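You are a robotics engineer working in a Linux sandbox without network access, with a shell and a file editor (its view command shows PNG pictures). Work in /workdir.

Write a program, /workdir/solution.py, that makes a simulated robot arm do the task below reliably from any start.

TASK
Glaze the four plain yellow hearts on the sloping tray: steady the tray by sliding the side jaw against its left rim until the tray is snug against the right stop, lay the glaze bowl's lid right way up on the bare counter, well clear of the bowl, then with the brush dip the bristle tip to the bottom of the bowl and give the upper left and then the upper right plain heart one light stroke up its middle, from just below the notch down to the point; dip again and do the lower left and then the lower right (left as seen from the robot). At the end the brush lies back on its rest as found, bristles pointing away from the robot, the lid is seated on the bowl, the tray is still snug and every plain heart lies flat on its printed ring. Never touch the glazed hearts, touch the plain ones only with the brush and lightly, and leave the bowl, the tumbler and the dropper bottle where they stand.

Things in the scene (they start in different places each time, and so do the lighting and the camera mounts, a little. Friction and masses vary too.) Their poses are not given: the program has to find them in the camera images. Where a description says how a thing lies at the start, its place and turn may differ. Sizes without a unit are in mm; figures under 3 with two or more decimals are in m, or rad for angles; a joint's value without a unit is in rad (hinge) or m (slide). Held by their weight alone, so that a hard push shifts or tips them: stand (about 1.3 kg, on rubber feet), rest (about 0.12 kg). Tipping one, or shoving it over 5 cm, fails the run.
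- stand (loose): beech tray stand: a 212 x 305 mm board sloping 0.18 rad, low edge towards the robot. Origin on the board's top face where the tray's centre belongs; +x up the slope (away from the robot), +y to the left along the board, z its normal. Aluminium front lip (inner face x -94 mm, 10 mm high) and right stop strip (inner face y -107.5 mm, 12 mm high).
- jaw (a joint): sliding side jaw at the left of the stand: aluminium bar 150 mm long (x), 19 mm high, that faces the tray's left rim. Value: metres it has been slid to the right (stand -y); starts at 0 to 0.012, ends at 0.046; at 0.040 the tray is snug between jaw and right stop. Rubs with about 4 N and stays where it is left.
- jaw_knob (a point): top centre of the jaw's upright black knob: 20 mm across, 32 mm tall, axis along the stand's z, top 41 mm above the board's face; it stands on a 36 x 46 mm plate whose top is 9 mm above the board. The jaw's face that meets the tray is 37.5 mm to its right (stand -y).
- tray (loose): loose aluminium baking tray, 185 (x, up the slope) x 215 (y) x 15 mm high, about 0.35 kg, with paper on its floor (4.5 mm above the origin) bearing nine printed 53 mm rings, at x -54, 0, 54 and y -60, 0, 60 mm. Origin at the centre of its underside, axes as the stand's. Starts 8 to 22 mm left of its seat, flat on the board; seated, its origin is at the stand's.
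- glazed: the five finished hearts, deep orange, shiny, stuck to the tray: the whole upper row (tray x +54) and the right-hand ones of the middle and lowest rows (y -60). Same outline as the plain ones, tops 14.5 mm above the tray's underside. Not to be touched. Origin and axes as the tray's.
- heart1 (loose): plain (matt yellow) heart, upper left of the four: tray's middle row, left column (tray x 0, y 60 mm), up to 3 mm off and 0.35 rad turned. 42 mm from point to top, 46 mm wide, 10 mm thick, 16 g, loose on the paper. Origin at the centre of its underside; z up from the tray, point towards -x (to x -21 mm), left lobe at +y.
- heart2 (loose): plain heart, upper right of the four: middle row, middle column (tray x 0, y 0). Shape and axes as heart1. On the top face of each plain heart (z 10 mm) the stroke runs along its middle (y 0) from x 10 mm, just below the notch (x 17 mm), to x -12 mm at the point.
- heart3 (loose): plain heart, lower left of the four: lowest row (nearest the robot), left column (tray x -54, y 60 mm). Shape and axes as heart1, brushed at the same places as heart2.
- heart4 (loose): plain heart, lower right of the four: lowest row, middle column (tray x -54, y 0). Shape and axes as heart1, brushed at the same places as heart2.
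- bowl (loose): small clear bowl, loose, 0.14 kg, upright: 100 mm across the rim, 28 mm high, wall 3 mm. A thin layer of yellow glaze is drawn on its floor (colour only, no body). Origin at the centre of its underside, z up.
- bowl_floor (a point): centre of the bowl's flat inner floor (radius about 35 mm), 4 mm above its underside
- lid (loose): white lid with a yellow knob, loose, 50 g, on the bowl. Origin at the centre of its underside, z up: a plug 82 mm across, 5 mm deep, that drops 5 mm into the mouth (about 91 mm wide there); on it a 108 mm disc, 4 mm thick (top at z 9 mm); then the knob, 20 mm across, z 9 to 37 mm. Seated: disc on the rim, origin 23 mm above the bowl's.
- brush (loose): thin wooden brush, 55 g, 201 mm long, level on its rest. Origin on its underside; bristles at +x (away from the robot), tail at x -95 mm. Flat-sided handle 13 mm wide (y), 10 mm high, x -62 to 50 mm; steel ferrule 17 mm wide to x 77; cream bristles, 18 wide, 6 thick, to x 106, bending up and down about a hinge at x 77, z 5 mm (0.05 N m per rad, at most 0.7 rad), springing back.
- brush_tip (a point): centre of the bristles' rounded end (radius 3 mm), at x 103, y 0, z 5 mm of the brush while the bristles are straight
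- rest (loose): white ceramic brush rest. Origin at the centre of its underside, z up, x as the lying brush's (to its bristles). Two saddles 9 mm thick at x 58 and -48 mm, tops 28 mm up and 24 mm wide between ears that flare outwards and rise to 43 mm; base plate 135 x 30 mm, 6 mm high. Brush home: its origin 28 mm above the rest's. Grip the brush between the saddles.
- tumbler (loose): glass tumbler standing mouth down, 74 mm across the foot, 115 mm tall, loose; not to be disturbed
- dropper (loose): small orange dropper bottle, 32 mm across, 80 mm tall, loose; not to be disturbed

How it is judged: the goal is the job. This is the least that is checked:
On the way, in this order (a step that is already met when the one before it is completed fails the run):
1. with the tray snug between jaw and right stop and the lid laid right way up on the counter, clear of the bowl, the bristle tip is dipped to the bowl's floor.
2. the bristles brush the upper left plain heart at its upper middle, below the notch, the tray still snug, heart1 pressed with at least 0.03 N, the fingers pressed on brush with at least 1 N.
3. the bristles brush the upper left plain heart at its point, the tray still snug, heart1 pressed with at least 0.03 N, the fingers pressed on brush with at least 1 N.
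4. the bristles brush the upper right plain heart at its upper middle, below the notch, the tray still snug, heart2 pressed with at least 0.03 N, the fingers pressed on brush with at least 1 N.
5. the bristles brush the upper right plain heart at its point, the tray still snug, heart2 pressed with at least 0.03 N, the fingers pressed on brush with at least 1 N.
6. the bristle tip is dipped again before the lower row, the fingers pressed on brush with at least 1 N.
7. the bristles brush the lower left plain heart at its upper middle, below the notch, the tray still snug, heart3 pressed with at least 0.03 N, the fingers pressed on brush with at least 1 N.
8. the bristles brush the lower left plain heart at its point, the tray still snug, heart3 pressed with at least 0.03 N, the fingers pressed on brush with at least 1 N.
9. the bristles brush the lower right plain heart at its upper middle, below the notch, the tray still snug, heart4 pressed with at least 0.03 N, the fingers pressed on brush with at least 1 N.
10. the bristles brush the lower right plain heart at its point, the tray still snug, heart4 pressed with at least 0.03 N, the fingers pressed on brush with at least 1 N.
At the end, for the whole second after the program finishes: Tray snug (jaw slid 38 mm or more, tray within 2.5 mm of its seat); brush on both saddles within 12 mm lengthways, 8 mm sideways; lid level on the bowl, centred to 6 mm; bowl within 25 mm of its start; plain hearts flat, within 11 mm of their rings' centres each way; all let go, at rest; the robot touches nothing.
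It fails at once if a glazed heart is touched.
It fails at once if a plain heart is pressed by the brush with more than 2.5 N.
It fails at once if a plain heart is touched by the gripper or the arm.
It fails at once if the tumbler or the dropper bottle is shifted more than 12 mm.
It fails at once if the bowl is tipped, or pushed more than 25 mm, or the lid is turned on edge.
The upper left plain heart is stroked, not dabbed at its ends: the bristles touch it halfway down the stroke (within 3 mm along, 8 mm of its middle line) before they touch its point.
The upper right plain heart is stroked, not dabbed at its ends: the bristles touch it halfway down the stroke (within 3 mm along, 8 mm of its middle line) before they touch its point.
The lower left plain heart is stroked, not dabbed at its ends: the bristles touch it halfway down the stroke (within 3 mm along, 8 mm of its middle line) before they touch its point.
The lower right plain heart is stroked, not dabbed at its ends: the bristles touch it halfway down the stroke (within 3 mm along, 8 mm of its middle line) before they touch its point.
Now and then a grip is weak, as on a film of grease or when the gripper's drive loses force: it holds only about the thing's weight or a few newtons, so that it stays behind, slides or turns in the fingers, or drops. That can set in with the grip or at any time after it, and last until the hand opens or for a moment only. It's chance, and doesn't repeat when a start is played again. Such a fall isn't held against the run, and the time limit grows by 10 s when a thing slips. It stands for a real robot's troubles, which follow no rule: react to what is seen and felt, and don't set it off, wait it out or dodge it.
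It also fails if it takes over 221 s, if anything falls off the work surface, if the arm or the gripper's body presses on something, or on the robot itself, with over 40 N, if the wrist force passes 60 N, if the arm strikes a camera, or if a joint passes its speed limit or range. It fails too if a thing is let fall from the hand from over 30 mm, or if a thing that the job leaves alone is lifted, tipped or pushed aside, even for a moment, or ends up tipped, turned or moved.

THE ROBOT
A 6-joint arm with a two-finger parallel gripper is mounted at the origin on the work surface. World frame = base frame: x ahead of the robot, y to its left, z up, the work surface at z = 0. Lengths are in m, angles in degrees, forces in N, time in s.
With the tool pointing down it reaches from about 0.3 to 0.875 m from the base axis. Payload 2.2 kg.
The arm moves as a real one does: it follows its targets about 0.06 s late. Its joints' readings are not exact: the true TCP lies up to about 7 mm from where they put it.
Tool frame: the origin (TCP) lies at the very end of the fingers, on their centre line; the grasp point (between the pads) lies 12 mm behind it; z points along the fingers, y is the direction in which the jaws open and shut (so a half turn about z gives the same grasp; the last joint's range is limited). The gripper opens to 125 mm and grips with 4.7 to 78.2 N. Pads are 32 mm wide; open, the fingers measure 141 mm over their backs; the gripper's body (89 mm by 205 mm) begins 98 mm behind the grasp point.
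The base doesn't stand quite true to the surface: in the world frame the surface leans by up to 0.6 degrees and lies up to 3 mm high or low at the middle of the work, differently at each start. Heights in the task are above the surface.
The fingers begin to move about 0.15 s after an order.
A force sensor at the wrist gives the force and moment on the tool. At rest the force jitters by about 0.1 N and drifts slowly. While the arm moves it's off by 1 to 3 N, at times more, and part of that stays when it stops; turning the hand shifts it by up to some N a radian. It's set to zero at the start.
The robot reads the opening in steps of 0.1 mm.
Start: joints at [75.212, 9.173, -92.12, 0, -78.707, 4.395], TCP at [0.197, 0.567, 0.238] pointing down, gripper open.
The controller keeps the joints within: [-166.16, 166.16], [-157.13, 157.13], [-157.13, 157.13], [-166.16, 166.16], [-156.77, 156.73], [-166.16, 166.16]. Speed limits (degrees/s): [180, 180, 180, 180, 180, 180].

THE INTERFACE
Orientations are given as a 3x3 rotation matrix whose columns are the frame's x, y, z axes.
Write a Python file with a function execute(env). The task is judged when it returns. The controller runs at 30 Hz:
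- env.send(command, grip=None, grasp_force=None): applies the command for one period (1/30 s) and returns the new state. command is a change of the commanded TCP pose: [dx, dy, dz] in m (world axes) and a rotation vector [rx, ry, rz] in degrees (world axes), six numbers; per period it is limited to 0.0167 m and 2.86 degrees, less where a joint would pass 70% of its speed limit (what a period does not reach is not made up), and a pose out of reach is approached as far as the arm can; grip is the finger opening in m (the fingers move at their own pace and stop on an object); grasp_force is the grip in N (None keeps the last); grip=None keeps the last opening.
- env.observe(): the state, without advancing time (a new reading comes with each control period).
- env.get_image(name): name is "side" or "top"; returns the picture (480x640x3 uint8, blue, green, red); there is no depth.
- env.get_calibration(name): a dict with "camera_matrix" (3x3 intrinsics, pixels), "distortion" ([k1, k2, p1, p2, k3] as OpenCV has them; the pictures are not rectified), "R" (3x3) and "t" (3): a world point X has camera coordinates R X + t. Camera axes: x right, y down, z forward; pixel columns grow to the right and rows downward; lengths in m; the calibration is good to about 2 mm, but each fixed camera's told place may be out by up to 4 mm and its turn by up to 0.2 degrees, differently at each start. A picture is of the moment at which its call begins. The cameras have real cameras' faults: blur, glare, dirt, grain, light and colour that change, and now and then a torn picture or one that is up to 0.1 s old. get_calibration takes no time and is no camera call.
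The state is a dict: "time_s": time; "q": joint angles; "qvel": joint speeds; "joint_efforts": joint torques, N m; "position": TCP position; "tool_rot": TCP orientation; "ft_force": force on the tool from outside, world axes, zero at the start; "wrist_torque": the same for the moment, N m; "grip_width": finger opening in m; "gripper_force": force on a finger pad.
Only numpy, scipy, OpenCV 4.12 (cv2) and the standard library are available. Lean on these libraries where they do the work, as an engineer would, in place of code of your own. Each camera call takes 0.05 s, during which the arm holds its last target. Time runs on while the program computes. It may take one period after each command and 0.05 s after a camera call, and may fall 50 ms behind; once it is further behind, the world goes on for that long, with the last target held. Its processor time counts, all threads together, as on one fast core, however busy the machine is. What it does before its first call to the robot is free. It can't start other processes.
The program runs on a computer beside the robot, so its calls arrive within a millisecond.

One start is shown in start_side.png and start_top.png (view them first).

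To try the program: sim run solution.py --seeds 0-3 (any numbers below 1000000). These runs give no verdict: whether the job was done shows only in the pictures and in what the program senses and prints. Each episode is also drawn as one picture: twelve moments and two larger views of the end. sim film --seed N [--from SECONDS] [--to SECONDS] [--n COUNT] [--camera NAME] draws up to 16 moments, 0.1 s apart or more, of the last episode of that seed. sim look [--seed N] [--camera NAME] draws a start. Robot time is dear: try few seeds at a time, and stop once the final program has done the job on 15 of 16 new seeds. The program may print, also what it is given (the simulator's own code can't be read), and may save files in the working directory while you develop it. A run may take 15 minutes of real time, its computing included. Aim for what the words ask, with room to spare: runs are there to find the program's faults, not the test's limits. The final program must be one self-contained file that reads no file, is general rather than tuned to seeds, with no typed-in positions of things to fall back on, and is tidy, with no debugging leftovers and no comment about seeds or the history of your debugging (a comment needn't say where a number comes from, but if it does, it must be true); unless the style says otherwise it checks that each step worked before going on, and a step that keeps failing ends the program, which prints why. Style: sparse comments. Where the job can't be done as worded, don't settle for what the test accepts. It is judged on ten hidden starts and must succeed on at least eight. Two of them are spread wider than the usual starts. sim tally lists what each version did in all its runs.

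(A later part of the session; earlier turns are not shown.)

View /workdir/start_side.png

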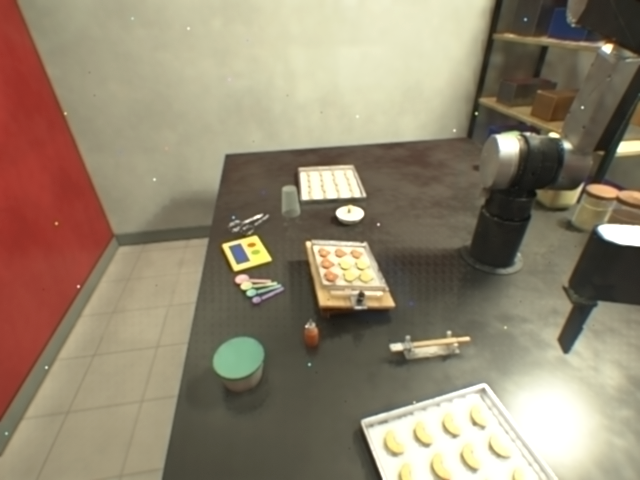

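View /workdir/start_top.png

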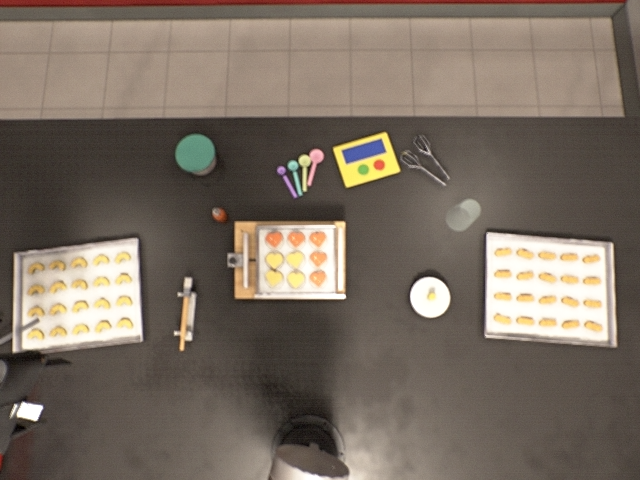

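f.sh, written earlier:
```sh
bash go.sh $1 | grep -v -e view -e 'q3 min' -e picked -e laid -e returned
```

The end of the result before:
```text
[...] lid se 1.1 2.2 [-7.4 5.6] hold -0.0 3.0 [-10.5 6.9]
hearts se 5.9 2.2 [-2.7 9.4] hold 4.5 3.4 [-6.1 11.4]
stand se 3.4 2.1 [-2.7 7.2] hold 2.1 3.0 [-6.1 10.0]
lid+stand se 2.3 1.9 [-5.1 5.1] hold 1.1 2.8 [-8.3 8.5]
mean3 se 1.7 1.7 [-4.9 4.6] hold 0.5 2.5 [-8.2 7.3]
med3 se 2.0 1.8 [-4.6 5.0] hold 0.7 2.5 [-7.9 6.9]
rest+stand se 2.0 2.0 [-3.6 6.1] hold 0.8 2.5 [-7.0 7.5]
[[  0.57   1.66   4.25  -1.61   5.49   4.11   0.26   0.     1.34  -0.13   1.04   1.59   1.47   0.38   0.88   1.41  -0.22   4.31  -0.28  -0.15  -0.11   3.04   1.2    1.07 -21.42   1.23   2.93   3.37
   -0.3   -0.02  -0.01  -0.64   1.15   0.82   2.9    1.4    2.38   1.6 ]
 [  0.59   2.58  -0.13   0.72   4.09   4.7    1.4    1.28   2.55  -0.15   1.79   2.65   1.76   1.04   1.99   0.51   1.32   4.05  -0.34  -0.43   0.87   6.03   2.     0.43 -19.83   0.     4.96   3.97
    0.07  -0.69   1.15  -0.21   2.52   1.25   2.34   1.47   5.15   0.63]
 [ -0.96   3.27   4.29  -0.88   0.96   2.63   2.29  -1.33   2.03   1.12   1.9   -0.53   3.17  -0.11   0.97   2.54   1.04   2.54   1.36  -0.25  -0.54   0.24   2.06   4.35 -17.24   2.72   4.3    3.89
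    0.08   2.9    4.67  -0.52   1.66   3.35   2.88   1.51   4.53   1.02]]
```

```bash
cd /workdir && export OMP_NUM_THREADS=1 OPENBLAS_NUM_THREADS=1; python3 - <<'E'
from ed import sub
sub('part4.py',('''        self.side.t[:2] += side_shift(self.side, resting_model(*self.rest))
''','''        landmarks = stand_model(*self.stand), placed(pose(*self.lid, LID_SEAT), LID), resting_model(*self.rest)
        self.side.t[:2] += np.median([side_shift(self.side, parts) for parts in landmarks], 0)
'''))
E
cat > t34.py <<'E'
from t1 import *
ss=side_shift
def side_shift(*a,**k):
    r=ss(*a,**k);Q.append(r);return r
for i in range(44):
    Q=[];j=Job(Env(i));j.look=lambda:(j.top.shoot(8),j.side.shoot(5));j.survey();Q=np.array(Q);d=np.sort(np.abs(Q-np.median(Q,0)),0)
    print(i,d[1].max().round(1),d[2].max().round(1),end=' | ')
E
python3 t34.py; echo; bash f.sh 135,139,140,141; md5sum solution.py
```

```text

seed 135: ran (149.04 s, 4.59 s of it while the program computed)
  peaks (forces smoothed over 0.04 s; joint_speed as a share of its limit): {'wrist_N': 25.89, 'joint_speed': 0.41}
    0.0 stand [565.25   8.21   0.2   17.06   4.06] lid [ 577.5  -250.16] rest [452.26 373.3   -0.01] place [ 411. -249.]
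    21.4 stopped True
    29.1 stand [564.92   7.29   0.2   -2.44  39.85] off [ 1.72 -7.31  7.1 ] hearts [ 0.66 -0.98 -0.32  2.46 -2.11  0.29  0.32 -2.49 -0.1  -1.25 -2.89  0.11]
    48.4 lid [ 410.97 -248.47] bowl [ 577.5  -250.16] off [ 1.36 -8.14  3.44] True
    68.6 bend 5.5 surface err -2.9 60.3:[-0.5 -5.7  0.3]
    77.6 bend 6.4 surface err -1.4 71.9:[-0.7 -5.4  0.4]
          drag 0.026 Fn 0.52
    86.0 bend 6.4 surface err -0.5 
          drag 0.018 Fn 0.69
    99.2 bend 5.5 surface err -3.9 90.7:[-0.8 -5.9  0.5]
    108.1 bend 6.4 surface err -1.4 102.5:[-0.6 -5.4  0.4]
          drag 0.022 Fn 0.46
    116.2 bend 6.4 surface err -0.3 
          drag 0.023 Fn 0.62
    129.6 seen [ 1.39  1.85 -2.58 -2.65 -0.01] contrast 1.00
    129.6 lid [ 410.97 -248.47] bowl [ 577.51 -251.09] off [ 1.36 -8.14  3.44] True
    146.4 lid [ 578.06 -251.47] bowl [ 577.5  -251.09] off [ 1.36 -8.14  3.44] True
    end hearts moved [-0.07  0.06  0.    0.17 -0.36  0.05 -0.07  0.06 -0.01  0.05  0.05 -0.01] stand [ 0.04 -0.14  0.   -0.11 -0.05] rest [ 0.23 -0.03 -0.01]
    done
seed 139: ran (148.02 s, 4.63 s of it while the program computed)
  peaks (forces smoothed over 0.04 s; joint_speed as a share of its limit): {'wrist_N': 24.22, 'joint_speed': 0.41}
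    0.0 stand [633.03 -28.04  -0.17  19.68  11.94] lid [ 599.22 -275.8 ] rest [447.74 253.87   0.32] place [ 432. -276.]
    21.3 stopped True
    28.6 stand [633.31 -28.42  -0.17   1.23  39.42] off [ 7.78 -6.31  2.53] hearts [ 0.4  -3.11 -0.29  1.98 -1.51  0.05  2.22 -3.29 -0.31  1.06 -1.2   0.01]
    48.6 lid [ 432.69 -275.69] bowl [ 599.22 -275.8 ] off [ 7.57 -6.75  3.77] False
    67.9 bend 5.3 surface err -0.3 60.2:[-3.6  0.5  0.6]
    77.4 bend 5.7 surface err 1.3 71.2:[-3.1  0.8  0.6]
          drag 0.046 Fn 0.46
    85.9 bend 6.9 surface err 1.4 
          drag 0.031 Fn 0.43
    98.3 bend 5.8 surface err -0.5 90.5:[-2.9  0.6  0.6]
    107.1 bend 6.7 surface err 1.4 101.6:[-3.1  0.7  0.5]
          drag 0.040 Fn 0.68
    115.2 bend 6.9 surface err 0.9 
          drag 0.039 Fn 0.54
    128.2 seen [ 1.01  0.14 -3.31 -1.36 -0.01] contrast 0.99
    128.2 lid [ 432.69 -275.69] bowl [ 600.15 -276.84] off [ 7.57 -6.75  3.77] False
    145.3 lid [ 599.65 -277.01] bowl [ 600.16 -276.85] off [ 7.57 -6.75  3.77] True
    end hearts moved [ 0.14  0.14 -0.02  0.19 -0.01  0.03  0.28  0.26 -0.05 -0.01 -0.01 -0.01] stand [ 0.05  0.01  0.   -0.18  0.02] rest [ 0.28 -0.61 -0.01]
    done
seed 140: ran (148.73 s, 4.12 s of it while the program computed)
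  peaks (forces smoothed over 0.04 s; joint_speed as a share of its limit): {'wrist_N': 24.53, 'joint_speed': 0.41}
    0.0 stand [520.64  23.18  -0.11  14.89   7.69] lid [ 583.25 -277.35] rest [558.22 261.25   0.03] place [ 417. -276.]
    21.1 stopped True
    29.0 stand [520.44  22.4   -0.11   1.27  39.37] off [ 1.58 -2.7   5.1 ] hearts [ 2.1  -3.15 -0.34 -2.31 -0.12 -0.25 -2.72 -2.36  0.17 -1.02  1.87  0.22]
    48.9 lid [ 417.85 -275.42] bowl [ 583.25 -277.35] off [ 1.39 -3.09  4.09] True
    69.8 bend 5.9 surface err 0.3 61.5:[-1.8  1.   0.6]
    78.7 bend 6.7 surface err 1.7 73.2:[-1.4  0.7  0.2]
          drag 0.030 Fn 0.52
    86.5 bend 6.7 surface err 2.1 
          drag 0.025 Fn 0.48
    99.0 bend 5.9 surface err -0.4 91.0:[-1.4  1.1  0.4]
    107.8 bend 6.7 surface err 1.7 102.5:[-1.4  0.6  0.1]
          drag 0.022 Fn 0.51
    115.6 bend 6.7 surface err 1.4 
          drag 0.026 Fn 0.54
    129.1 seen [ 1.73 -0.32 -3.04  0.27 -0.01] contrast 1.01
    129.1 lid [ 417.86 -275.41] bowl [ 583.07 -277.84] off [ 1.39 -3.09  4.09] True
    146.1 lid [ 582.29 -277.51] bowl [ 583.07 -277.84] off [ 1.39 -3.09  4.09] True
    end hearts moved [ 0.18  0.32 -0.05 -0.05  0.02 -0.   -0.13 -0.11  0.01  0.07 -0.06  0.02] stand [-0.03 -0.04 -0.    0.09 -0.01] rest [ 0.94 -0.3  -0.01]
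    done
seed 141: ran (149.66 s, 4.24 s of it while the program computed)
  peaks (forces smoothed over 0.04 s; joint_speed as a share of its limit): {'wrist_N': 23.81, 'joint_speed': 0.42}
    0.0 stand [507.74  76.5   -0.13  11.52   8.78] lid [ 602.55 -215.63] rest [520.17 350.68  -0.25] place [ 435. -216.]
    21.0 stopped True
    28.3 stand [507.07  75.74  -0.13  -1.26  40.37] off [ 2.17 -4.35  0.02] hearts [ 1.6   0.97 -0.32  1.52  0.29 -0.18 -3.06  1.94 -0.09  1.78 -2.59  0.17]
    47.9 lid [ 435.12 -214.94] bowl [ 602.55 -215.63] off [ 1.5  -6.21  2.03] True
    68.6 bend 5.0 surface err 0.8 60.1:[ 0.4 -1.6  0.2]
    78.3 bend 6.2 surface err 1.4 72.1:[ 0.6 -1.8  0.4]
          drag 0.029 Fn 0.61
    86.3 bend 6.2 surface err 0.7 
          drag 0.029 Fn 0.66
    99.3 bend 6.0 surface err -0.1 90.9:[ 0.5 -1.6  0.3]
    108.2 bend 6.8 surface err 0.8 102.8:[ 0.4 -1.6  0.2]
          drag 0.037 Fn 0.70
    116.1 bend 6.8 surface err 2.2 
          drag 0.024 Fn 0.45
    129.6 seen [ 0.38  2.09  2.5  -3.47 -0.02] contrast 1.02
    129.6 lid [ 435.11 -214.94] bowl [ 603.12 -216.63] off [ 1.5  -6.21  2.03] True
    147.2 lid [ 603.72 -217.48] bowl [ 603.11 -216.64] off [ 1.5  -6.21  2.03] True
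    end hearts moved [ 0.13  0.08 -0.03 -0.05  0.06 -0.01 -0.11 -0.    0.    0.   -0.11 -0.  ] stand [-0.02 -0.01 -0.   -0.14  0.05] rest [ 0.72 -0.42 -0.03]
    done
4 run
1bef5d09e3cbe49eba90c6e336561649  solution.py
numpy/_core/fromnumeric.py:3860: RuntimeWarning: Mean of empty slice.
  return _methods._mean(a, axis=axis, dtype=dtype,
numpy/_core/_methods.py:144: RuntimeWarning: invalid value encountered in scalar divide
  ret = ret.dtype.type(ret / rcount)
Traceback (most recent call last):
  File "/workdir/t34.py", line 7, in <module>
    print(i,d[1].max().round(1),d[2].max().round(1),end=' | ')
            ~^^^
IndexError: index 1 is out of bounds for axis 0 with size 0
```

```bash
cd /workdir && export OMP_NUM_THREADS=1 OPENBLAS_NUM_THREADS=1; sed -i "s/^from t1 import \*/exec(open('t1.py').read())/" t34.py; python3 t34.py; echo; bash f.sh 142-145; bash f.sh 146-150; md5sum solution.py
```

```text
0 1.2 6.0 | 1 0.8 4.3 | 2 2.1 3.7 | 3 1.0 1.2 | 4 1.9 1.9 | 5 1.8 5.1 | 6 0.6 2.2 | 7 0.3 2.6 | 8 0.3 2.0 | 9 2.0 4.0 | 10 0.8 2.9 | 11 1.2 2.5 | 12 1.7 3.9 | 13 1.5 5.3 | 14 1.1 4.9 | 15 0.6 2.6 | 16 1.9 3.4 | 17 0.4 5.8 | 18 0.5 2.5 | 19 0.4 4.1 | 20 0.4 4.8 | 21 1.3 1.6 | 22 0.1 1.5 | 23 0.5 2.9 | 24 0.3 16.0 | 25 0.6 2.9 | 26 1.0 1.9 | 27 0.8 1.3 | 28 0.8 3.1 | 29 1.4 3.4 | 30 2.5 3.5 | 31 0.5 2.9 | 32 0.4 4.7 | 33 0.1 1.6 | 34 0.7 1.9 | 35 1.4 3.3 | 36 0.3 0.9 | 37 2.5 4.0 | 38 1.1 2.5 | 39 1.1 1.9 | 40 1.7 2.1 | 41 0.5 4.1 | 42 1.6 2.7 | 43 1.2 2.7 | 
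seed 142: ran (144.7 s, 4.18 s of it while the program computed)
  peaks (forces smoothed over 0.04 s; joint_speed as a share of its limit): {'wrist_N': 25.12, 'joint_speed': 0.4}
    0.0 stand [561.87  17.21   0.18   7.85  11.18] lid [ 458.15 -348.6 ] rest [498.8  356.5    0.32] place [ 291. -348.]
    20.2 stopped True
    27.6 stand [561.19  16.76   0.18  -2.47  41.03] off [3.84 3.   2.46] hearts [-0.49 -1.08 -0.23  0.05  0.79  0.25 -3.5  -3.11  0.17  1.65 -3.75  0.24]
    48.2 lid [ 290.89 -347.3 ] bowl [ 458.15 -348.6 ] off [2.13 0.74 6.63] True
    67.2 bend 5.8 surface err 4.0 59.9:[-6.5  2.8  0.4]
    75.7 bend 6.8 surface err 4.5 70.7:[-6.5  3.1  0.4]
          drag 0.023 Fn 0.68
    83.3 bend 6.8 surface err 4.5 
          drag 0.021 Fn 0.58
    96.1 bend 5.8 surface err 4.9 88.5:[-6.5  3.1  0.3]
    104.5 bend 6.5 surface err 5.5 99.6:[-6.5  3.   0.5]
          drag 0.017 Fn 0.58
    112.1 bend 6.7 surface err 3.6 
          drag 0.024 Fn 0.59
    125.5 seen [ 1.94  1.2  -3.15 -1.42 -0.02] contrast 1.00
    125.5 lid [ 290.88 -347.3 ] bowl [ 458.17 -348.5 ] off [2.13 0.74 6.63] True
    142.1 lid [ 459.06 -349.08] bowl [ 458.18 -348.5 ] off [2.13 0.74 6.63] True
    end hearts moved [-0.2   0.24 -0.02  0.19  0.24  0.02  0.04  0.03  0.    0.29 -0.03  0.04] stand [ 0.03 -0.05 -0.   -0.23 -0.03] rest [ 0.72 -0.14 -0.02]
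    done
seed 143: ran (138.58 s, 4.7 s of it while the program computed)
  peaks (forces smoothed over 0.04 s; joint_speed as a share of its limit): {'wrist_N': 24.67, 'joint_speed': 0.34}
    0.0 stand [667.18  68.63   0.06  17.46   8.72] lid [ 497.82 -143.56] rest [451.3  277.35   0.07] place [ 330. -144.]
    20.9 stopped True
    28.2 stand [666.27  68.89   0.06   4.5   41.75] off [ 5.88 -2.55  2.25] hearts [-2.21 -1.01 -0.13  1.47  1.56  0.13 -0.03 -0.32  0.06 -0.09  1.79 -0.31]
    47.8 lid [ 329.78 -143.59] bowl [ 497.82 -143.56] off [ 5.97 -2.25  5.48] True
    66.5 bend 5.5 surface err 6.7 59.4:[-2.1  7.4  0.2]
    74.5 bend 6.5 surface err 7.3 69.8:[-3.1  6.9  0.2]
          drag 0.022 Fn 0.57
    81.7 bend 6.7 surface err 6.1 
          drag 0.020 Fn 0.61
    93.2 bend 5.5 surface err 6.7 86.5:[-2.2  7.   0.4]
    101.1 bend 6.7 surface err 7.7 96.5:[-2.9  6.9  0.2]
          drag 0.018 Fn 0.47
    108.1 bend 6.5 surface err 7.7 
          drag 0.000 Fn 0.52
    120.9 seen [ 0.68 -1.05 -2.49  1.02 -0.01] contrast 1.00
    120.9 lid [ 329.77 -143.6 ] bowl [ 498.29 -144.74] off [ 5.97 -2.25  5.48] True
    136.2 lid [ 498.55 -144.78] bowl [ 498.31 -144.73] off [ 5.97 -2.25  5.48] True
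    end hearts moved [ 0.02  0.03 -0.   -0.08  0.07  0.01  0.03  0.14 -0.    0.22 -0.08 -0.02] stand [ 0.01  0.06  0.   -0.08  0.08] rest [ 0.12 -0.49 -0.01]
    done
seed 144: ran (157.56 s, 3.96 s of it while the program computed)
  peaks (forces smoothed over 0.04 s; joint_speed as a share of its limit): {'wrist_N': 24.39, 'joint_speed': 0.55}
    0.0 stand [582.48 -33.56  -0.16  22.76   2.32] lid [ 546.47 -249.  ] rest [425.65 339.4   -0.31] place [ 381. -249.]
    21.0 stopped True
    29.3 stand [582.16 -34.    -0.16   2.22  38.42] off [-2.38 -6.56  0.18] hearts [-2.45 -2.84 -0.24 -2.47  2.79  0.3  -2.52  0.14  0.18 -0.64 -2.37  0.08]
    49.3 lid [ 380.85 -248.32] bowl [ 546.47 -249.  ] off [-2.34 -6.48  2.09] True
    58.6 s, dipping: it slid out of the fingers
    61.4 seen [ 0.81  0.53 -1.58 -0.3  -0.02] contrast 1.02
    76.6 bend 6.0 surface err 0.6 69.0:[ 0.2 -1.5 -0.1]
    85.4 bend 6.9 surface err 0.5 79.8:[-0.4 -1.2  0.1]
          drag 0.036 Fn 0.64
    93.5 bend 6.9 surface err 1.9 
          drag 0.026 Fn 0.58
    105.8 bend 6.2 surface err 1.3 98.3:[ 0.  -1.3  0.1]
    114.4 bend 7.1 surface err 1.4 109.0:[-0.3 -1.2  0.1]
          drag 0.030 Fn 0.62
    122.3 bend 6.9 surface err 1.0 
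          drag 0.024 Fn 0.61
    137.1 seen [ 0.88  0.57 -1.11 -1.07 -0.02] contrast 1.01
    137.1 lid [ 380.85 -248.31] bowl [ 546.65 -249.98] off [-2.34 -6.48  2.09] True
    155.0 lid [ 547.59 -250.65] bowl [ 546.66 -250.01] off [-2.34 -6.48  2.09] True
    end hearts moved [-0.03  0.22 -0.01 -0.33 -0.23  0.01 -0.19  0.22 -0.    0.09 -0.08 -0.02] stand [-0.04 -0.   -0.    0.    0.01] rest [-0.09  0.06 -0.01]
    done
seed 145: ran (155.47 s, 3.83 s of it while the program computed)
  peaks (forces smoothed over 0.04 s; joint_speed as a share of its limit): {'wrist_N': 25.41, 'joint_speed': 0.54}
    0.0 stand [ 503.4  -103.52   -0.11   13.07   10.15] lid [ 651.17 -296.68] rest [432.75 292.22  -0.31] place [ 486. -339.]
    20.1 stopped True
    27.9 stand [ 502.97 -104.04   -0.12    2.01   38.78] off [ 1.95 -4.81  4.89] hearts [ 2.44 -2.28 -0.17 -0.04 -2.85  0.05 -1.53  0.63  0.08  0.96 -2.58  0.23]
    48.4 lid [ 486.44 -338.58] bowl [ 651.17 -296.68] off [ 1.83 -5.08  3.69] True
    60.6 s, dipping: the brush needs a new grip
    77.9 bend 5.7 surface err 2.4 60.6:[-1.3  0.  -0.3] 70.2:[-1.5 -0.4 -0.2]
    86.4 bend 6.6 surface err 4.4 81.4:[-1.2 -0.3 -0.3]
          drag 0.018 Fn 0.50
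    93.8 bend 6.6 surface err 4.9 
          drag 0.016 Fn 0.50
    106.1 bend 5.7 surface err 2.0 98.4:[-1.2 -0.3 -0.3]
    114.6 bend 6.6 surface err 3.7 109.6:[-1.3 -0.4 -0.3]
          drag 0.017 Fn 0.52
    122.0 bend 6.8 surface err 5.3 
          drag 0.012 Fn 0.43
    135.5 seen [ 1.64  0.43 -2.23 -1.19 -0.01] contrast 1.04
    135.5 lid [ 486.45 -338.54] bowl [ 651.06 -298.4 ] off [ 1.83 -5.08  3.69] True
    152.9 lid [ 651.61 -297.51] bowl [ 651.04 -298.46] off [ 1.83 -5.08  3.69] True
    end hearts moved [-0.2   0.12 -0.01 -0.01  0.17 -0.01  0.09  0.    0.01  0.05 -0.14  0.03] stand [ 0. -0.  0. -0. -0.] rest [ 0.56 -0.13 -0.02]
    done
4 run
seed 146: ran (151.87 s, 4.42 s of it while the program computed)
  peaks (forces smoothed over 0.04 s; joint_speed as a share of its limit): {'wrist_N': 25.45, 'joint_speed': 0.43}
    0.0 stand [544.38 -36.51  -0.06   9.33  11.72] lid [ 415.25 -368.17] rest [529.25 340.12  -0.16] place [ 249. -369.]
    20.4 stopped True
    27.8 stand [544.56 -37.09  -0.06   0.68  39.9 ] off [4.59 0.06 5.57] hearts [-4.54  1.86 -0.28 -1.64  1.2   0.12  0.2  -1.5  -0.06 -1.33 -3.21  0.07]
    47.9 lid [ 249.36 -368.56] bowl [ 415.25 -368.17] off [ 2.89 -1.85  1.52] True
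    57.5 s, dipping: the grip has gone weak
    72.4 bend 5.6 surface err -0.4 64.5:[ 1.1 -1.1  0.4]
    81.2 bend 6.4 surface err 0.7 75.7:[ 1.  -0.4  0.4]
          drag 0.035 Fn 0.42
    89.0 bend 6.4 surface err 2.3 
          drag 0.026 Fn 0.52
    101.5 bend 5.4 surface err -0.6 93.6:[ 1.2 -0.6  0.4]
    110.1 bend 6.4 surface err 0.9 104.8:[ 1.  -0.4  0.4]
          drag 0.038 Fn 0.68
    118.0 bend 6.6 surface err 1.6 
          drag 0.035 Fn 0.47
    131.3 seen [ 1.66  0.29 -2.61 -0.39 -0.02] contrast 1.02
    131.3 lid [ 249.36 -368.56] bowl [ 415.33 -369.67] off [ 2.89 -1.85  1.52] True
    148.8 lid [ 416.69 -371.72] bowl [ 415.34 -369.66] off [ 2.89 -1.85  1.52] True
    end hearts moved [ 0.17 -0.03 -0.01 -0.15 -0.03  0.02 -0.19  0.14 -0.   -0.13  0.06  0.  ] stand [-0.01 -0.05  0.    0.1  -0.05] rest [ 0.39  0.11 -0.02]
    done
seed 147: ran (147.0 s, 3.75 s of it while the program computed)
  peaks (forces smoothed over 0.04 s; joint_speed as a share of its limit): {'wrist_N': 23.88, 'joint_speed': 0.49}
    0.0 stand [625.91 116.39   0.02  13.63   9.7 ] lid [ 604.6  -336.97] rest [474.68 412.09  -0.3 ] place [ 438. -336.]
    20.2 stopped True
    27.8 stand [625.48 115.83   0.02   4.32  40.72] off [ 2.4  -5.66  3.45] hearts [-2.41  0.12 -0.36 -3.21 -1.78 -0.29  2.46 -2.68  0.11 -0.56 -1.65 -0.16]
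    48.3 lid [ 437.89 -335.62] bowl [ 604.6  -336.97] off [ 1.84 -6.68  4.01] True
    68.4 bend 5.1 surface err 2.7 60.8:[ 2.9  2.1 -0.4]
    77.8 bend 6.3 surface err 4.3 72.0:[ 2.4  2.  -0.2]
          drag 0.034 Fn 0.71
    85.2 bend 6.3 surface err 4.1 
          drag 0.028 Fn 0.57
    97.4 bend 5.1 surface err 2.3 89.8:[ 2.8  2.1 -0.3]
    106.4 bend 6.9 surface err 4.0 101.0:[ 2.6  2.  -0.2]
          drag 0.030 Fn 0.57
    113.8 bend 6.9 surface err 4.2 
          drag 0.021 Fn 0.29
    127.2 seen [-0.44 -1.    1.35  1.75 -0.01] contrast 0.99
    127.2 lid [ 437.88 -335.63] bowl [ 605.26 -339.26] off [ 1.84 -6.68  4.01] True
    144.5 lid [ 605.34 -339.06] bowl [ 605.26 -339.27] off [ 1.84 -6.68  4.01] True
    end hearts moved [ 0.07  0.3  -0.    0.12 -0.09  0.    0.13 -0.14  0.01  0.01  0.13 -0.01] stand [-0.01  0.01 -0.    0.15  0.11] rest [ 0.3   0.04 -0.01]
    done
seed 148: ran (143.27 s, 3.92 s of it while the program computed)
  peaks (forces smoothed over 0.04 s; joint_speed as a share of its limit): {'wrist_N': 24.45, 'joint_speed': 0.38}
    0.0 stand [657.67  63.06   0.07  24.02   4.29] lid [ 438.16 -190.78] rest [429.06 409.39   0.03] place [ 273. -204.]
    20.5 stopped True
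    28.1 stand [656.52  62.54   0.06   3.86  38.36] off [ 3.74 -6.7   0.32] hearts [ 0.19  0.21  0.35 -1.75 -0.45  0.32 -2.05  2.33 -0.1  -2.5   2.56 -0.13]
    48.1 lid [ 273.22 -203.44] bowl [ 438.16 -190.78] off [ 4.09 -5.89  3.52] True
    66.5 bend 6.2 surface err 3.4 59.1:[-2.7  2.1  0. ]
    75.4 bend 7.1 surface err 2.5 70.0:[-2.7  2.4  0.1]
          drag 0.023 Fn 0.55
    83.0 bend 7.3 surface err 3.4 
          drag 0.002 Fn 0.32
    95.4 bend 4.8 surface err 4.3 88.3:[-2.7  2.6  0.1]
    104.4 bend 6.5 surface err 2.6 99.2:[-3.   2.2  0.1]
          drag 0.031 Fn 0.57
    111.9 bend 6.5 surface err 3.8 
          drag 0.020 Fn 0.39
    125.0 seen [ 1.42  1.34 -3.1  -1.83 -0.01] contrast 1.00
    125.0 lid [ 273.22 -203.46] bowl [ 438.64 -190.84] off [ 4.09 -5.89  3.52] True
    140.6 lid [ 438.36 -190.41] bowl [ 438.63 -190.85] off [ 4.09 -5.89  3.52] True
    end hearts moved [ 0.31 -0.35  0.04  0.07 -0.08  0.01  0.04  0.12 -0.01  0.08  0.19 -0.01] stand [-0.22  0.01 -0.   -0.    0.04] rest [ 0.46  0.09 -0.01]
    done
seed 149: ran (154.76 s, 5.19 s of it while the program computed)
  peaks (forces smoothed over 0.04 s; joint_speed as a share of its limit): {'wrist_N': 25.73, 'joint_speed': 0.44}
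    0.0 stand [480.59 -87.46   0.09  18.83   6.11] lid [ 539.27 -311.3 ] rest [436.06 258.38  -0.13] place [ 372. -312.]
    20.7 stopped True
    28.6 stand [479.98 -87.78   0.09   3.79  34.69] off [ 0.84 -5.49  4.52] hearts [-0.95  0.88  0.33  0.59 -2.45  0.2   2.01 -0.59  0.2  -1.11 -2.31 -0.24]
    49.2 lid [ 372.3  -311.54] bowl [ 539.27 -311.3 ] off [ 0.62 -5.88  8.12] True
    58.6 s, dipping: it slid out of the fingers
    61.2 seen [-0.64  0.15  0.49 -0.31 -0.03] contrast 1.00
    76.2 bend 5.7 surface err 1.5 68.7:[ 1.5  1.5 -0.1]
    84.9 bend 6.7 surface err 2.6 79.6:[ 0.4  1.7 -0. ]
          drag 0.020 Fn 0.39
    92.7 bend 6.7 surface err 1.2 
          drag 0.022 Fn 0.57
    105.0 bend 5.7 surface err 0.8 97.4:[1.6 1.5 0. ]
    113.5 bend 6.7 surface err 3.7 108.4:[0.5 1.8 0.1]
          drag 0.005 Fn 0.49
    121.5 bend 6.7 surface err 1.4 
          drag 0.026 Fn 0.46
    134.7 seen [-0.62  0.09  0.8  -0.67 -0.02] contrast 1.01
    134.7 lid [ 372.32 -311.54] bowl [ 540.32 -311.63] off [ 0.62 -5.88  8.12] True
    151.9 lid [ 540.48 -311.81] bowl [ 540.36 -311.64] off [ 0.62 -5.88  8.12] True
    end hearts moved [-0.02  0.03 -0.01  0.04 -0.01  0.01  0.07 -0.11  0.03  0.08  0.09  0.  ] stand [-0.03  0.   -0.   -0.03 -1.58] rest [-0.53 -0.27 -0.02]
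    done
seed 150: ran (155.22 s, 4.74 s of it while the program computed)
  peaks (forces smoothed over 0.04 s; joint_speed as a share of its limit): {'wrist_N': 24.4, 'joint_speed': 0.41}
    0.0 stand [625.88  21.59  -0.07  19.61   9.33] lid [ 606.58 -367.45] rest [440.25 332.68   0.18] place [ 441. -366.]
    21.3 stopped True
    29.2 stand [625.54  20.52  -0.07   2.35  39.91] off [ 0.31 -7.34  5.55] hearts [-1.11 -0.43  0.31  1.41 -1.15 -0.01  0.74  2.09  0.07 -1.26  1.17 -0.22]
    49.4 lid [ 440.7  -364.84] bowl [ 606.58 -367.45] off [-0.57 -8.8   0.94] True
    70.9 bend 4.5 surface err -3.9 61.1:[ 0.9 -6.3  0.2]
    81.8 bend 7.2 surface err -1.8 75.1:[ 0.4 -6.  -0. ]
          drag 0.032 Fn 0.52
    90.5 bend 6.7 surface err -0.9 
          drag 0.033 Fn 0.72
    104.2 bend 5.5 surface err -3.3 95.4:[ 0.8 -5.5 -0.1]
    114.0 bend 6.5 surface err -1.8 108.0:[ 0.9 -6.1  0.1]
          drag 0.031 Fn 0.65
    122.2 bend 6.5 surface err -1.1 
          drag 0.033 Fn 0.53
    135.1 seen [-0.39  0.7   0.64 -1.7  -0.01] contrast 1.13
    135.1 lid [ 440.72 -364.82] bowl [ 606.96 -367.86] off [-0.57 -8.8   0.94] True
    152.8 lid [ 607.85 -367.45] bowl [ 606.97 -367.85] off [-0.57 -8.8   0.94] True
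    end hearts moved [ 0.01 -0.    0.02 -0.18 -0.07  0.   -0.05 -0.04  0.01 -0.1  -0.05  0.  ] stand [ 0.1  -0.05  0.    0.    0.11] rest [-0.28 -0.27 -0.01]
    done
5 run
1bef5d09e3cbe49eba90c6e336561649  solution.py
```

```bash
cd /workdir && sim run solution.py --seeds 151-154; md5sum solution.py; sim tally | tail -8
```

```text
seed 151: ran (148.76 s, 4.81 s of it while the program computed)
  peaks (forces smoothed over 0.04 s; joint_speed as a share of its limit): {'wrist_N': 25.67, 'joint_speed': 0.42}
  printed:
    done
seed 152: ran (147.75 s, 4.2 s of it while the program computed)
  peaks (forces smoothed over 0.04 s; joint_speed as a share of its limit): {'wrist_N': 24.68, 'joint_speed': 0.54}
  printed:
    done
seed 153: ran (145.11 s, 3.39 s of it while the program computed)
  peaks (forces smoothed over 0.04 s; joint_speed as a share of its limit): {'wrist_N': 25.64, 'joint_speed': 0.46}
  printed:
    done
seed 154: ran (151.23 s, 4.02 s of it while the program computed)
  peaks (forces smoothed over 0.04 s; joint_speed as a share of its limit): {'wrist_N': 25.92, 'joint_speed': 0.4}
  printed:
    110.4 s, stroking heart 4: the grip on the brush is in doubt
    done
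seed 151 drawn, picture: /workdir/pics/film_142_151.png
seed 152 drawn, picture: /workdir/pics/film_142_152.png
seed 153 drawn, picture: /workdir/pics/film_142_153.png
seed 154 drawn, picture: /workdir/pics/film_142_154.png
4 run
1bef5d09e3cbe49eba90c6e336561649  solution.py
version 21, x.py: 12 runs, on seeds 103-114; peak wrist force 26 N, highest fall 0 mm, largest shift of a thing to be left alone 0 mm
version 22, x.py: 4 runs, on seeds 104,108,111,114; peak wrist force 26 N, highest fall 0 mm, largest shift of a thing to be left alone 0 mm
version 23, x.py: 8 runs, on seeds 115-122; peak wrist force 26 N, highest fall 0 mm, largest shift of a thing to be left alone 0 mm
version 24, x.py: 4 runs, on seeds 13,15,27,119; peak wrist force 25 N, highest fall 8 mm, largest shift of a thing to be left alone 0 mm
version 25, x.py: 8 runs, on seeds 123-130; peak wrist force 26 N, highest fall 0 mm, largest shift of a thing to be left alone 0 mm
version 26, x.py: 8 runs, on seeds 131-138; peak wrist force 26 N, highest fall 0 mm, largest shift of a thing to be left alone 0 mm
version 27, x.py: 13 runs, on seeds 135,139-150; peak wrist force 26 N, highest fall 0 mm, largest shift of a thing to be left alone 0 mm
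version 28, solution.py as it stands: 4 runs, on seeds 151-154; peak wrist force 26 N, highest fall 0 mm, largest shift of a thing to be left alone 0 mm
```

View /workdir/pics/film_142_151.png

View /workdir/pics/film_142_152.png

View /workdir/pics/film_142_153.png

View /workdir/pics/film_142_154.png

```bash
cd /workdir && awk 'length>120' solution.py; grep -n -i -e seed -e debug -e 'open(' -e pickle solution.py; grep -n -e '^import' -e '^from' solution.py; sim tally | head -12
```

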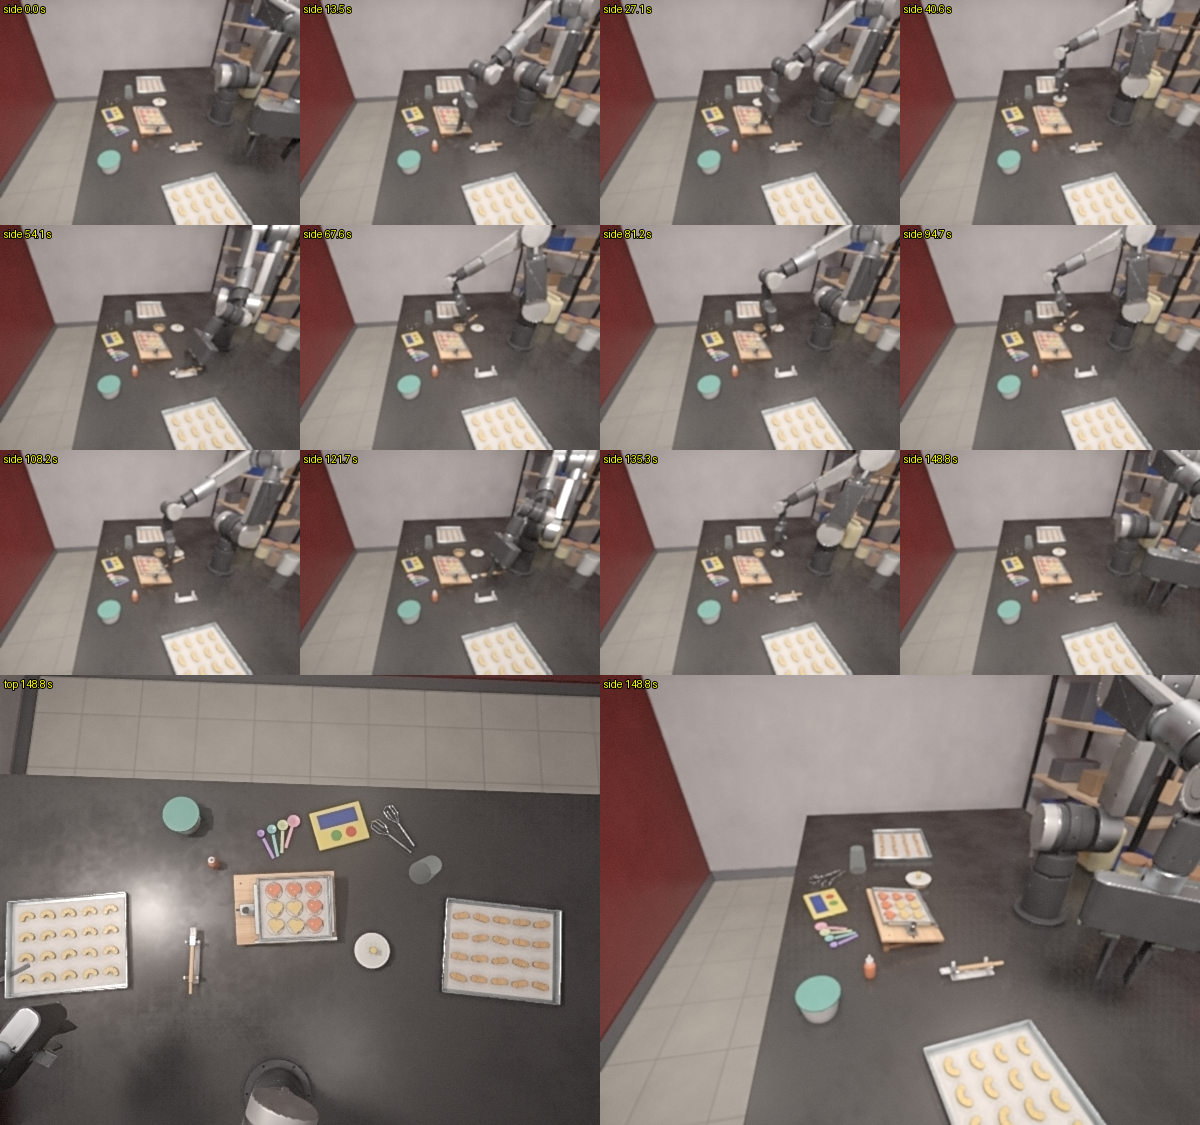

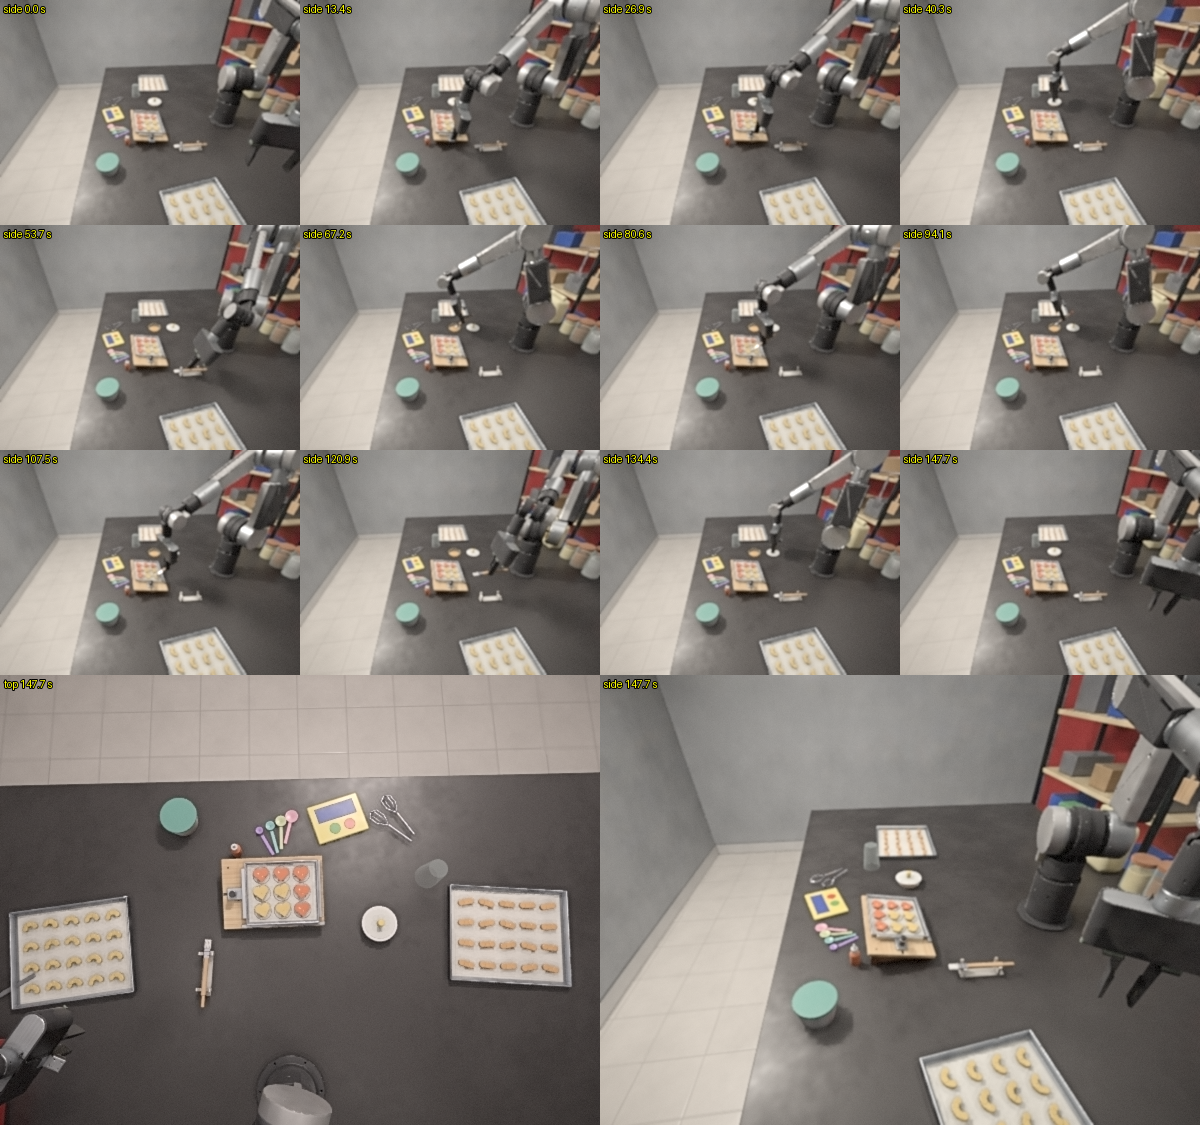

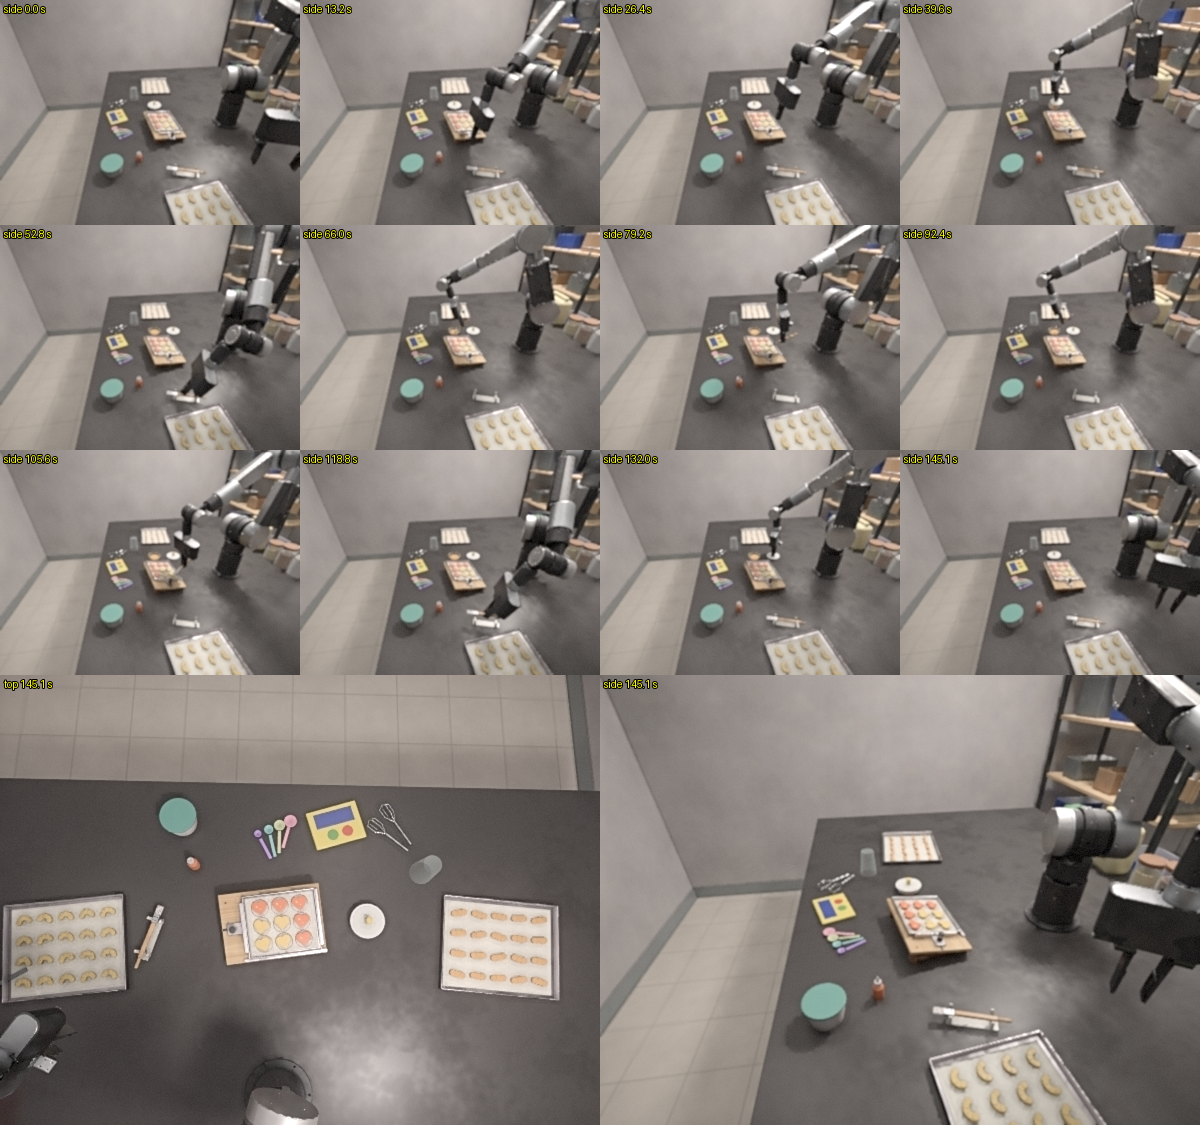

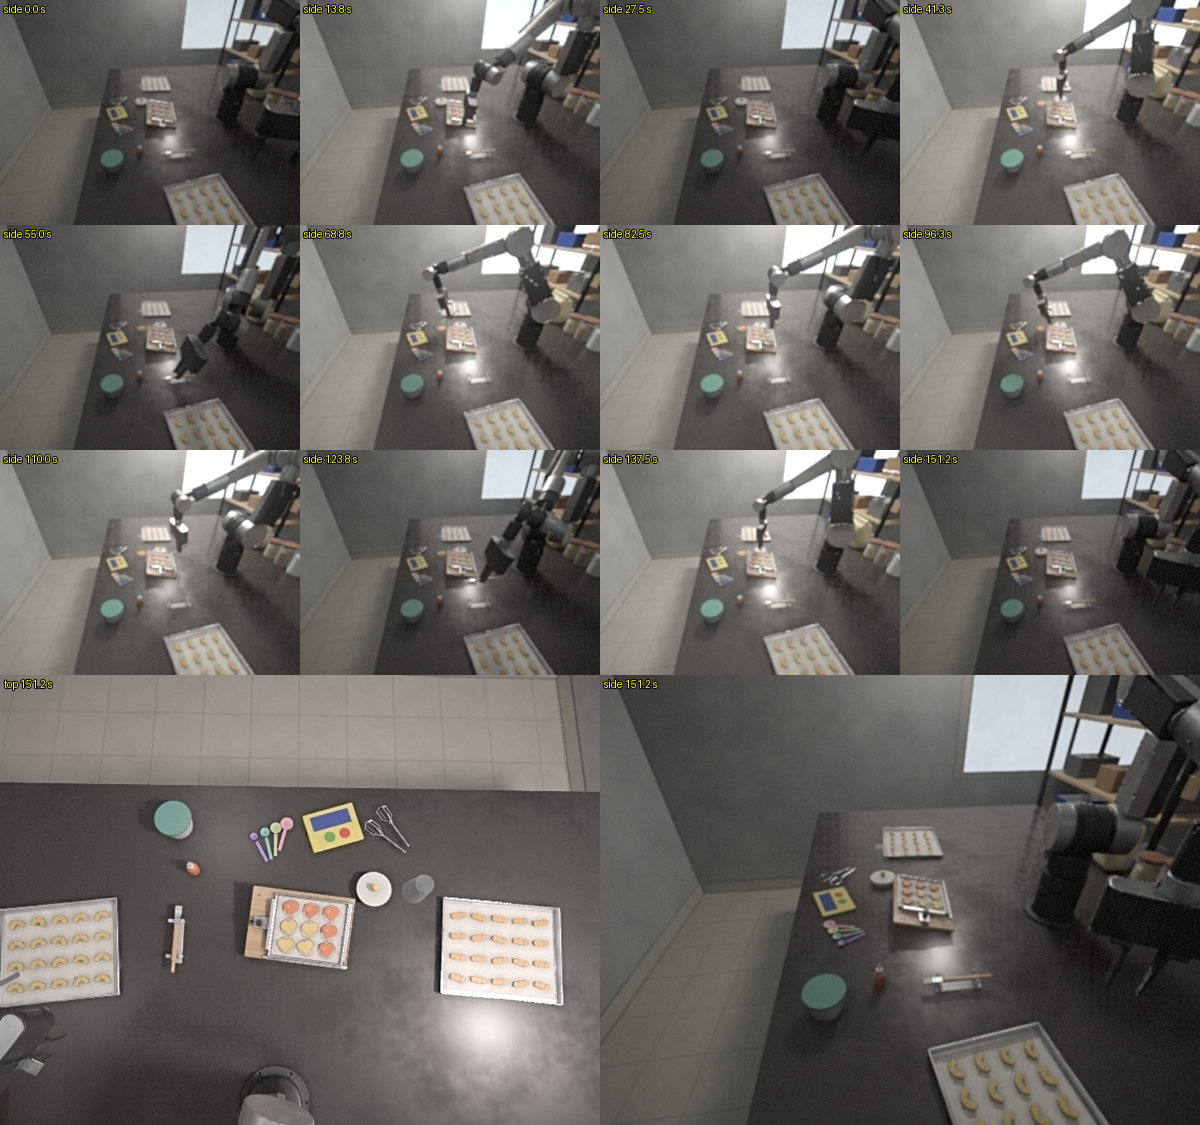

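```text
6:import cv2
7:import numpy as np
8:from numpy.linalg import inv, norm
9:from scipy.spatial.transform import Rotation
versions 1-16: 71 runs
version 17, x_A.py: 1 runs, on seeds 7; peak wrist force 25 N, highest fall 18 mm, largest shift of a thing to be left alone 0 mm
version 18, x_B.py: 1 runs, on seeds 18; peak wrist force 24 N, highest fall 20 mm, largest shift of a thing to be left alone 8 mm
version 19, x.py: 4 runs, on seeds 12,14,18,37; peak wrist force 26 N, highest fall 0 mm, largest shift of a thing to be left alone 0 mm
version 20, x.py: 4 runs, on seeds 100-103; peak wrist force 26 N, highest fall 0 mm, largest shift of a thing to be left alone 0 mm
version 21, x.py: 12 runs, on seeds 103-114; peak wrist force 26 N, highest fall 0 mm, largest shift of a thing to be left alone 0 mm
version 22, x.py: 4 runs, on seeds 104,108,111,114; peak wrist force 26 N, highest fall 0 mm, largest shift of a thing to be left alone 0 mm
version 23, x.py: 8 runs, on seeds 115-122; peak wrist force 26 N, highest fall 0 mm, largest shift of a thing to be left alone 0 mm
version 24, x.py: 4 runs, on seeds 13,15,27,119; peak wrist force 25 N, highest fall 8 mm, largest shift of a thing to be left alone 0 mm
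version 25, x.py: 8 runs, on seeds 123-130; peak wrist force 26 N, highest fall 0 mm, largest shift of a thing to be left alone 0 mm
version 26, x.py: 8 runs, on seeds 131-138; peak wrist force 26 N, highest fall 0 mm, largest shift of a thing to be left alone 0 mm
version 27, x.py: 13 runs, on seeds 135,139-150; peak wrist force 26 N, highest fall 0 mm, largest shift of a thing to be left alone 0 mm
```

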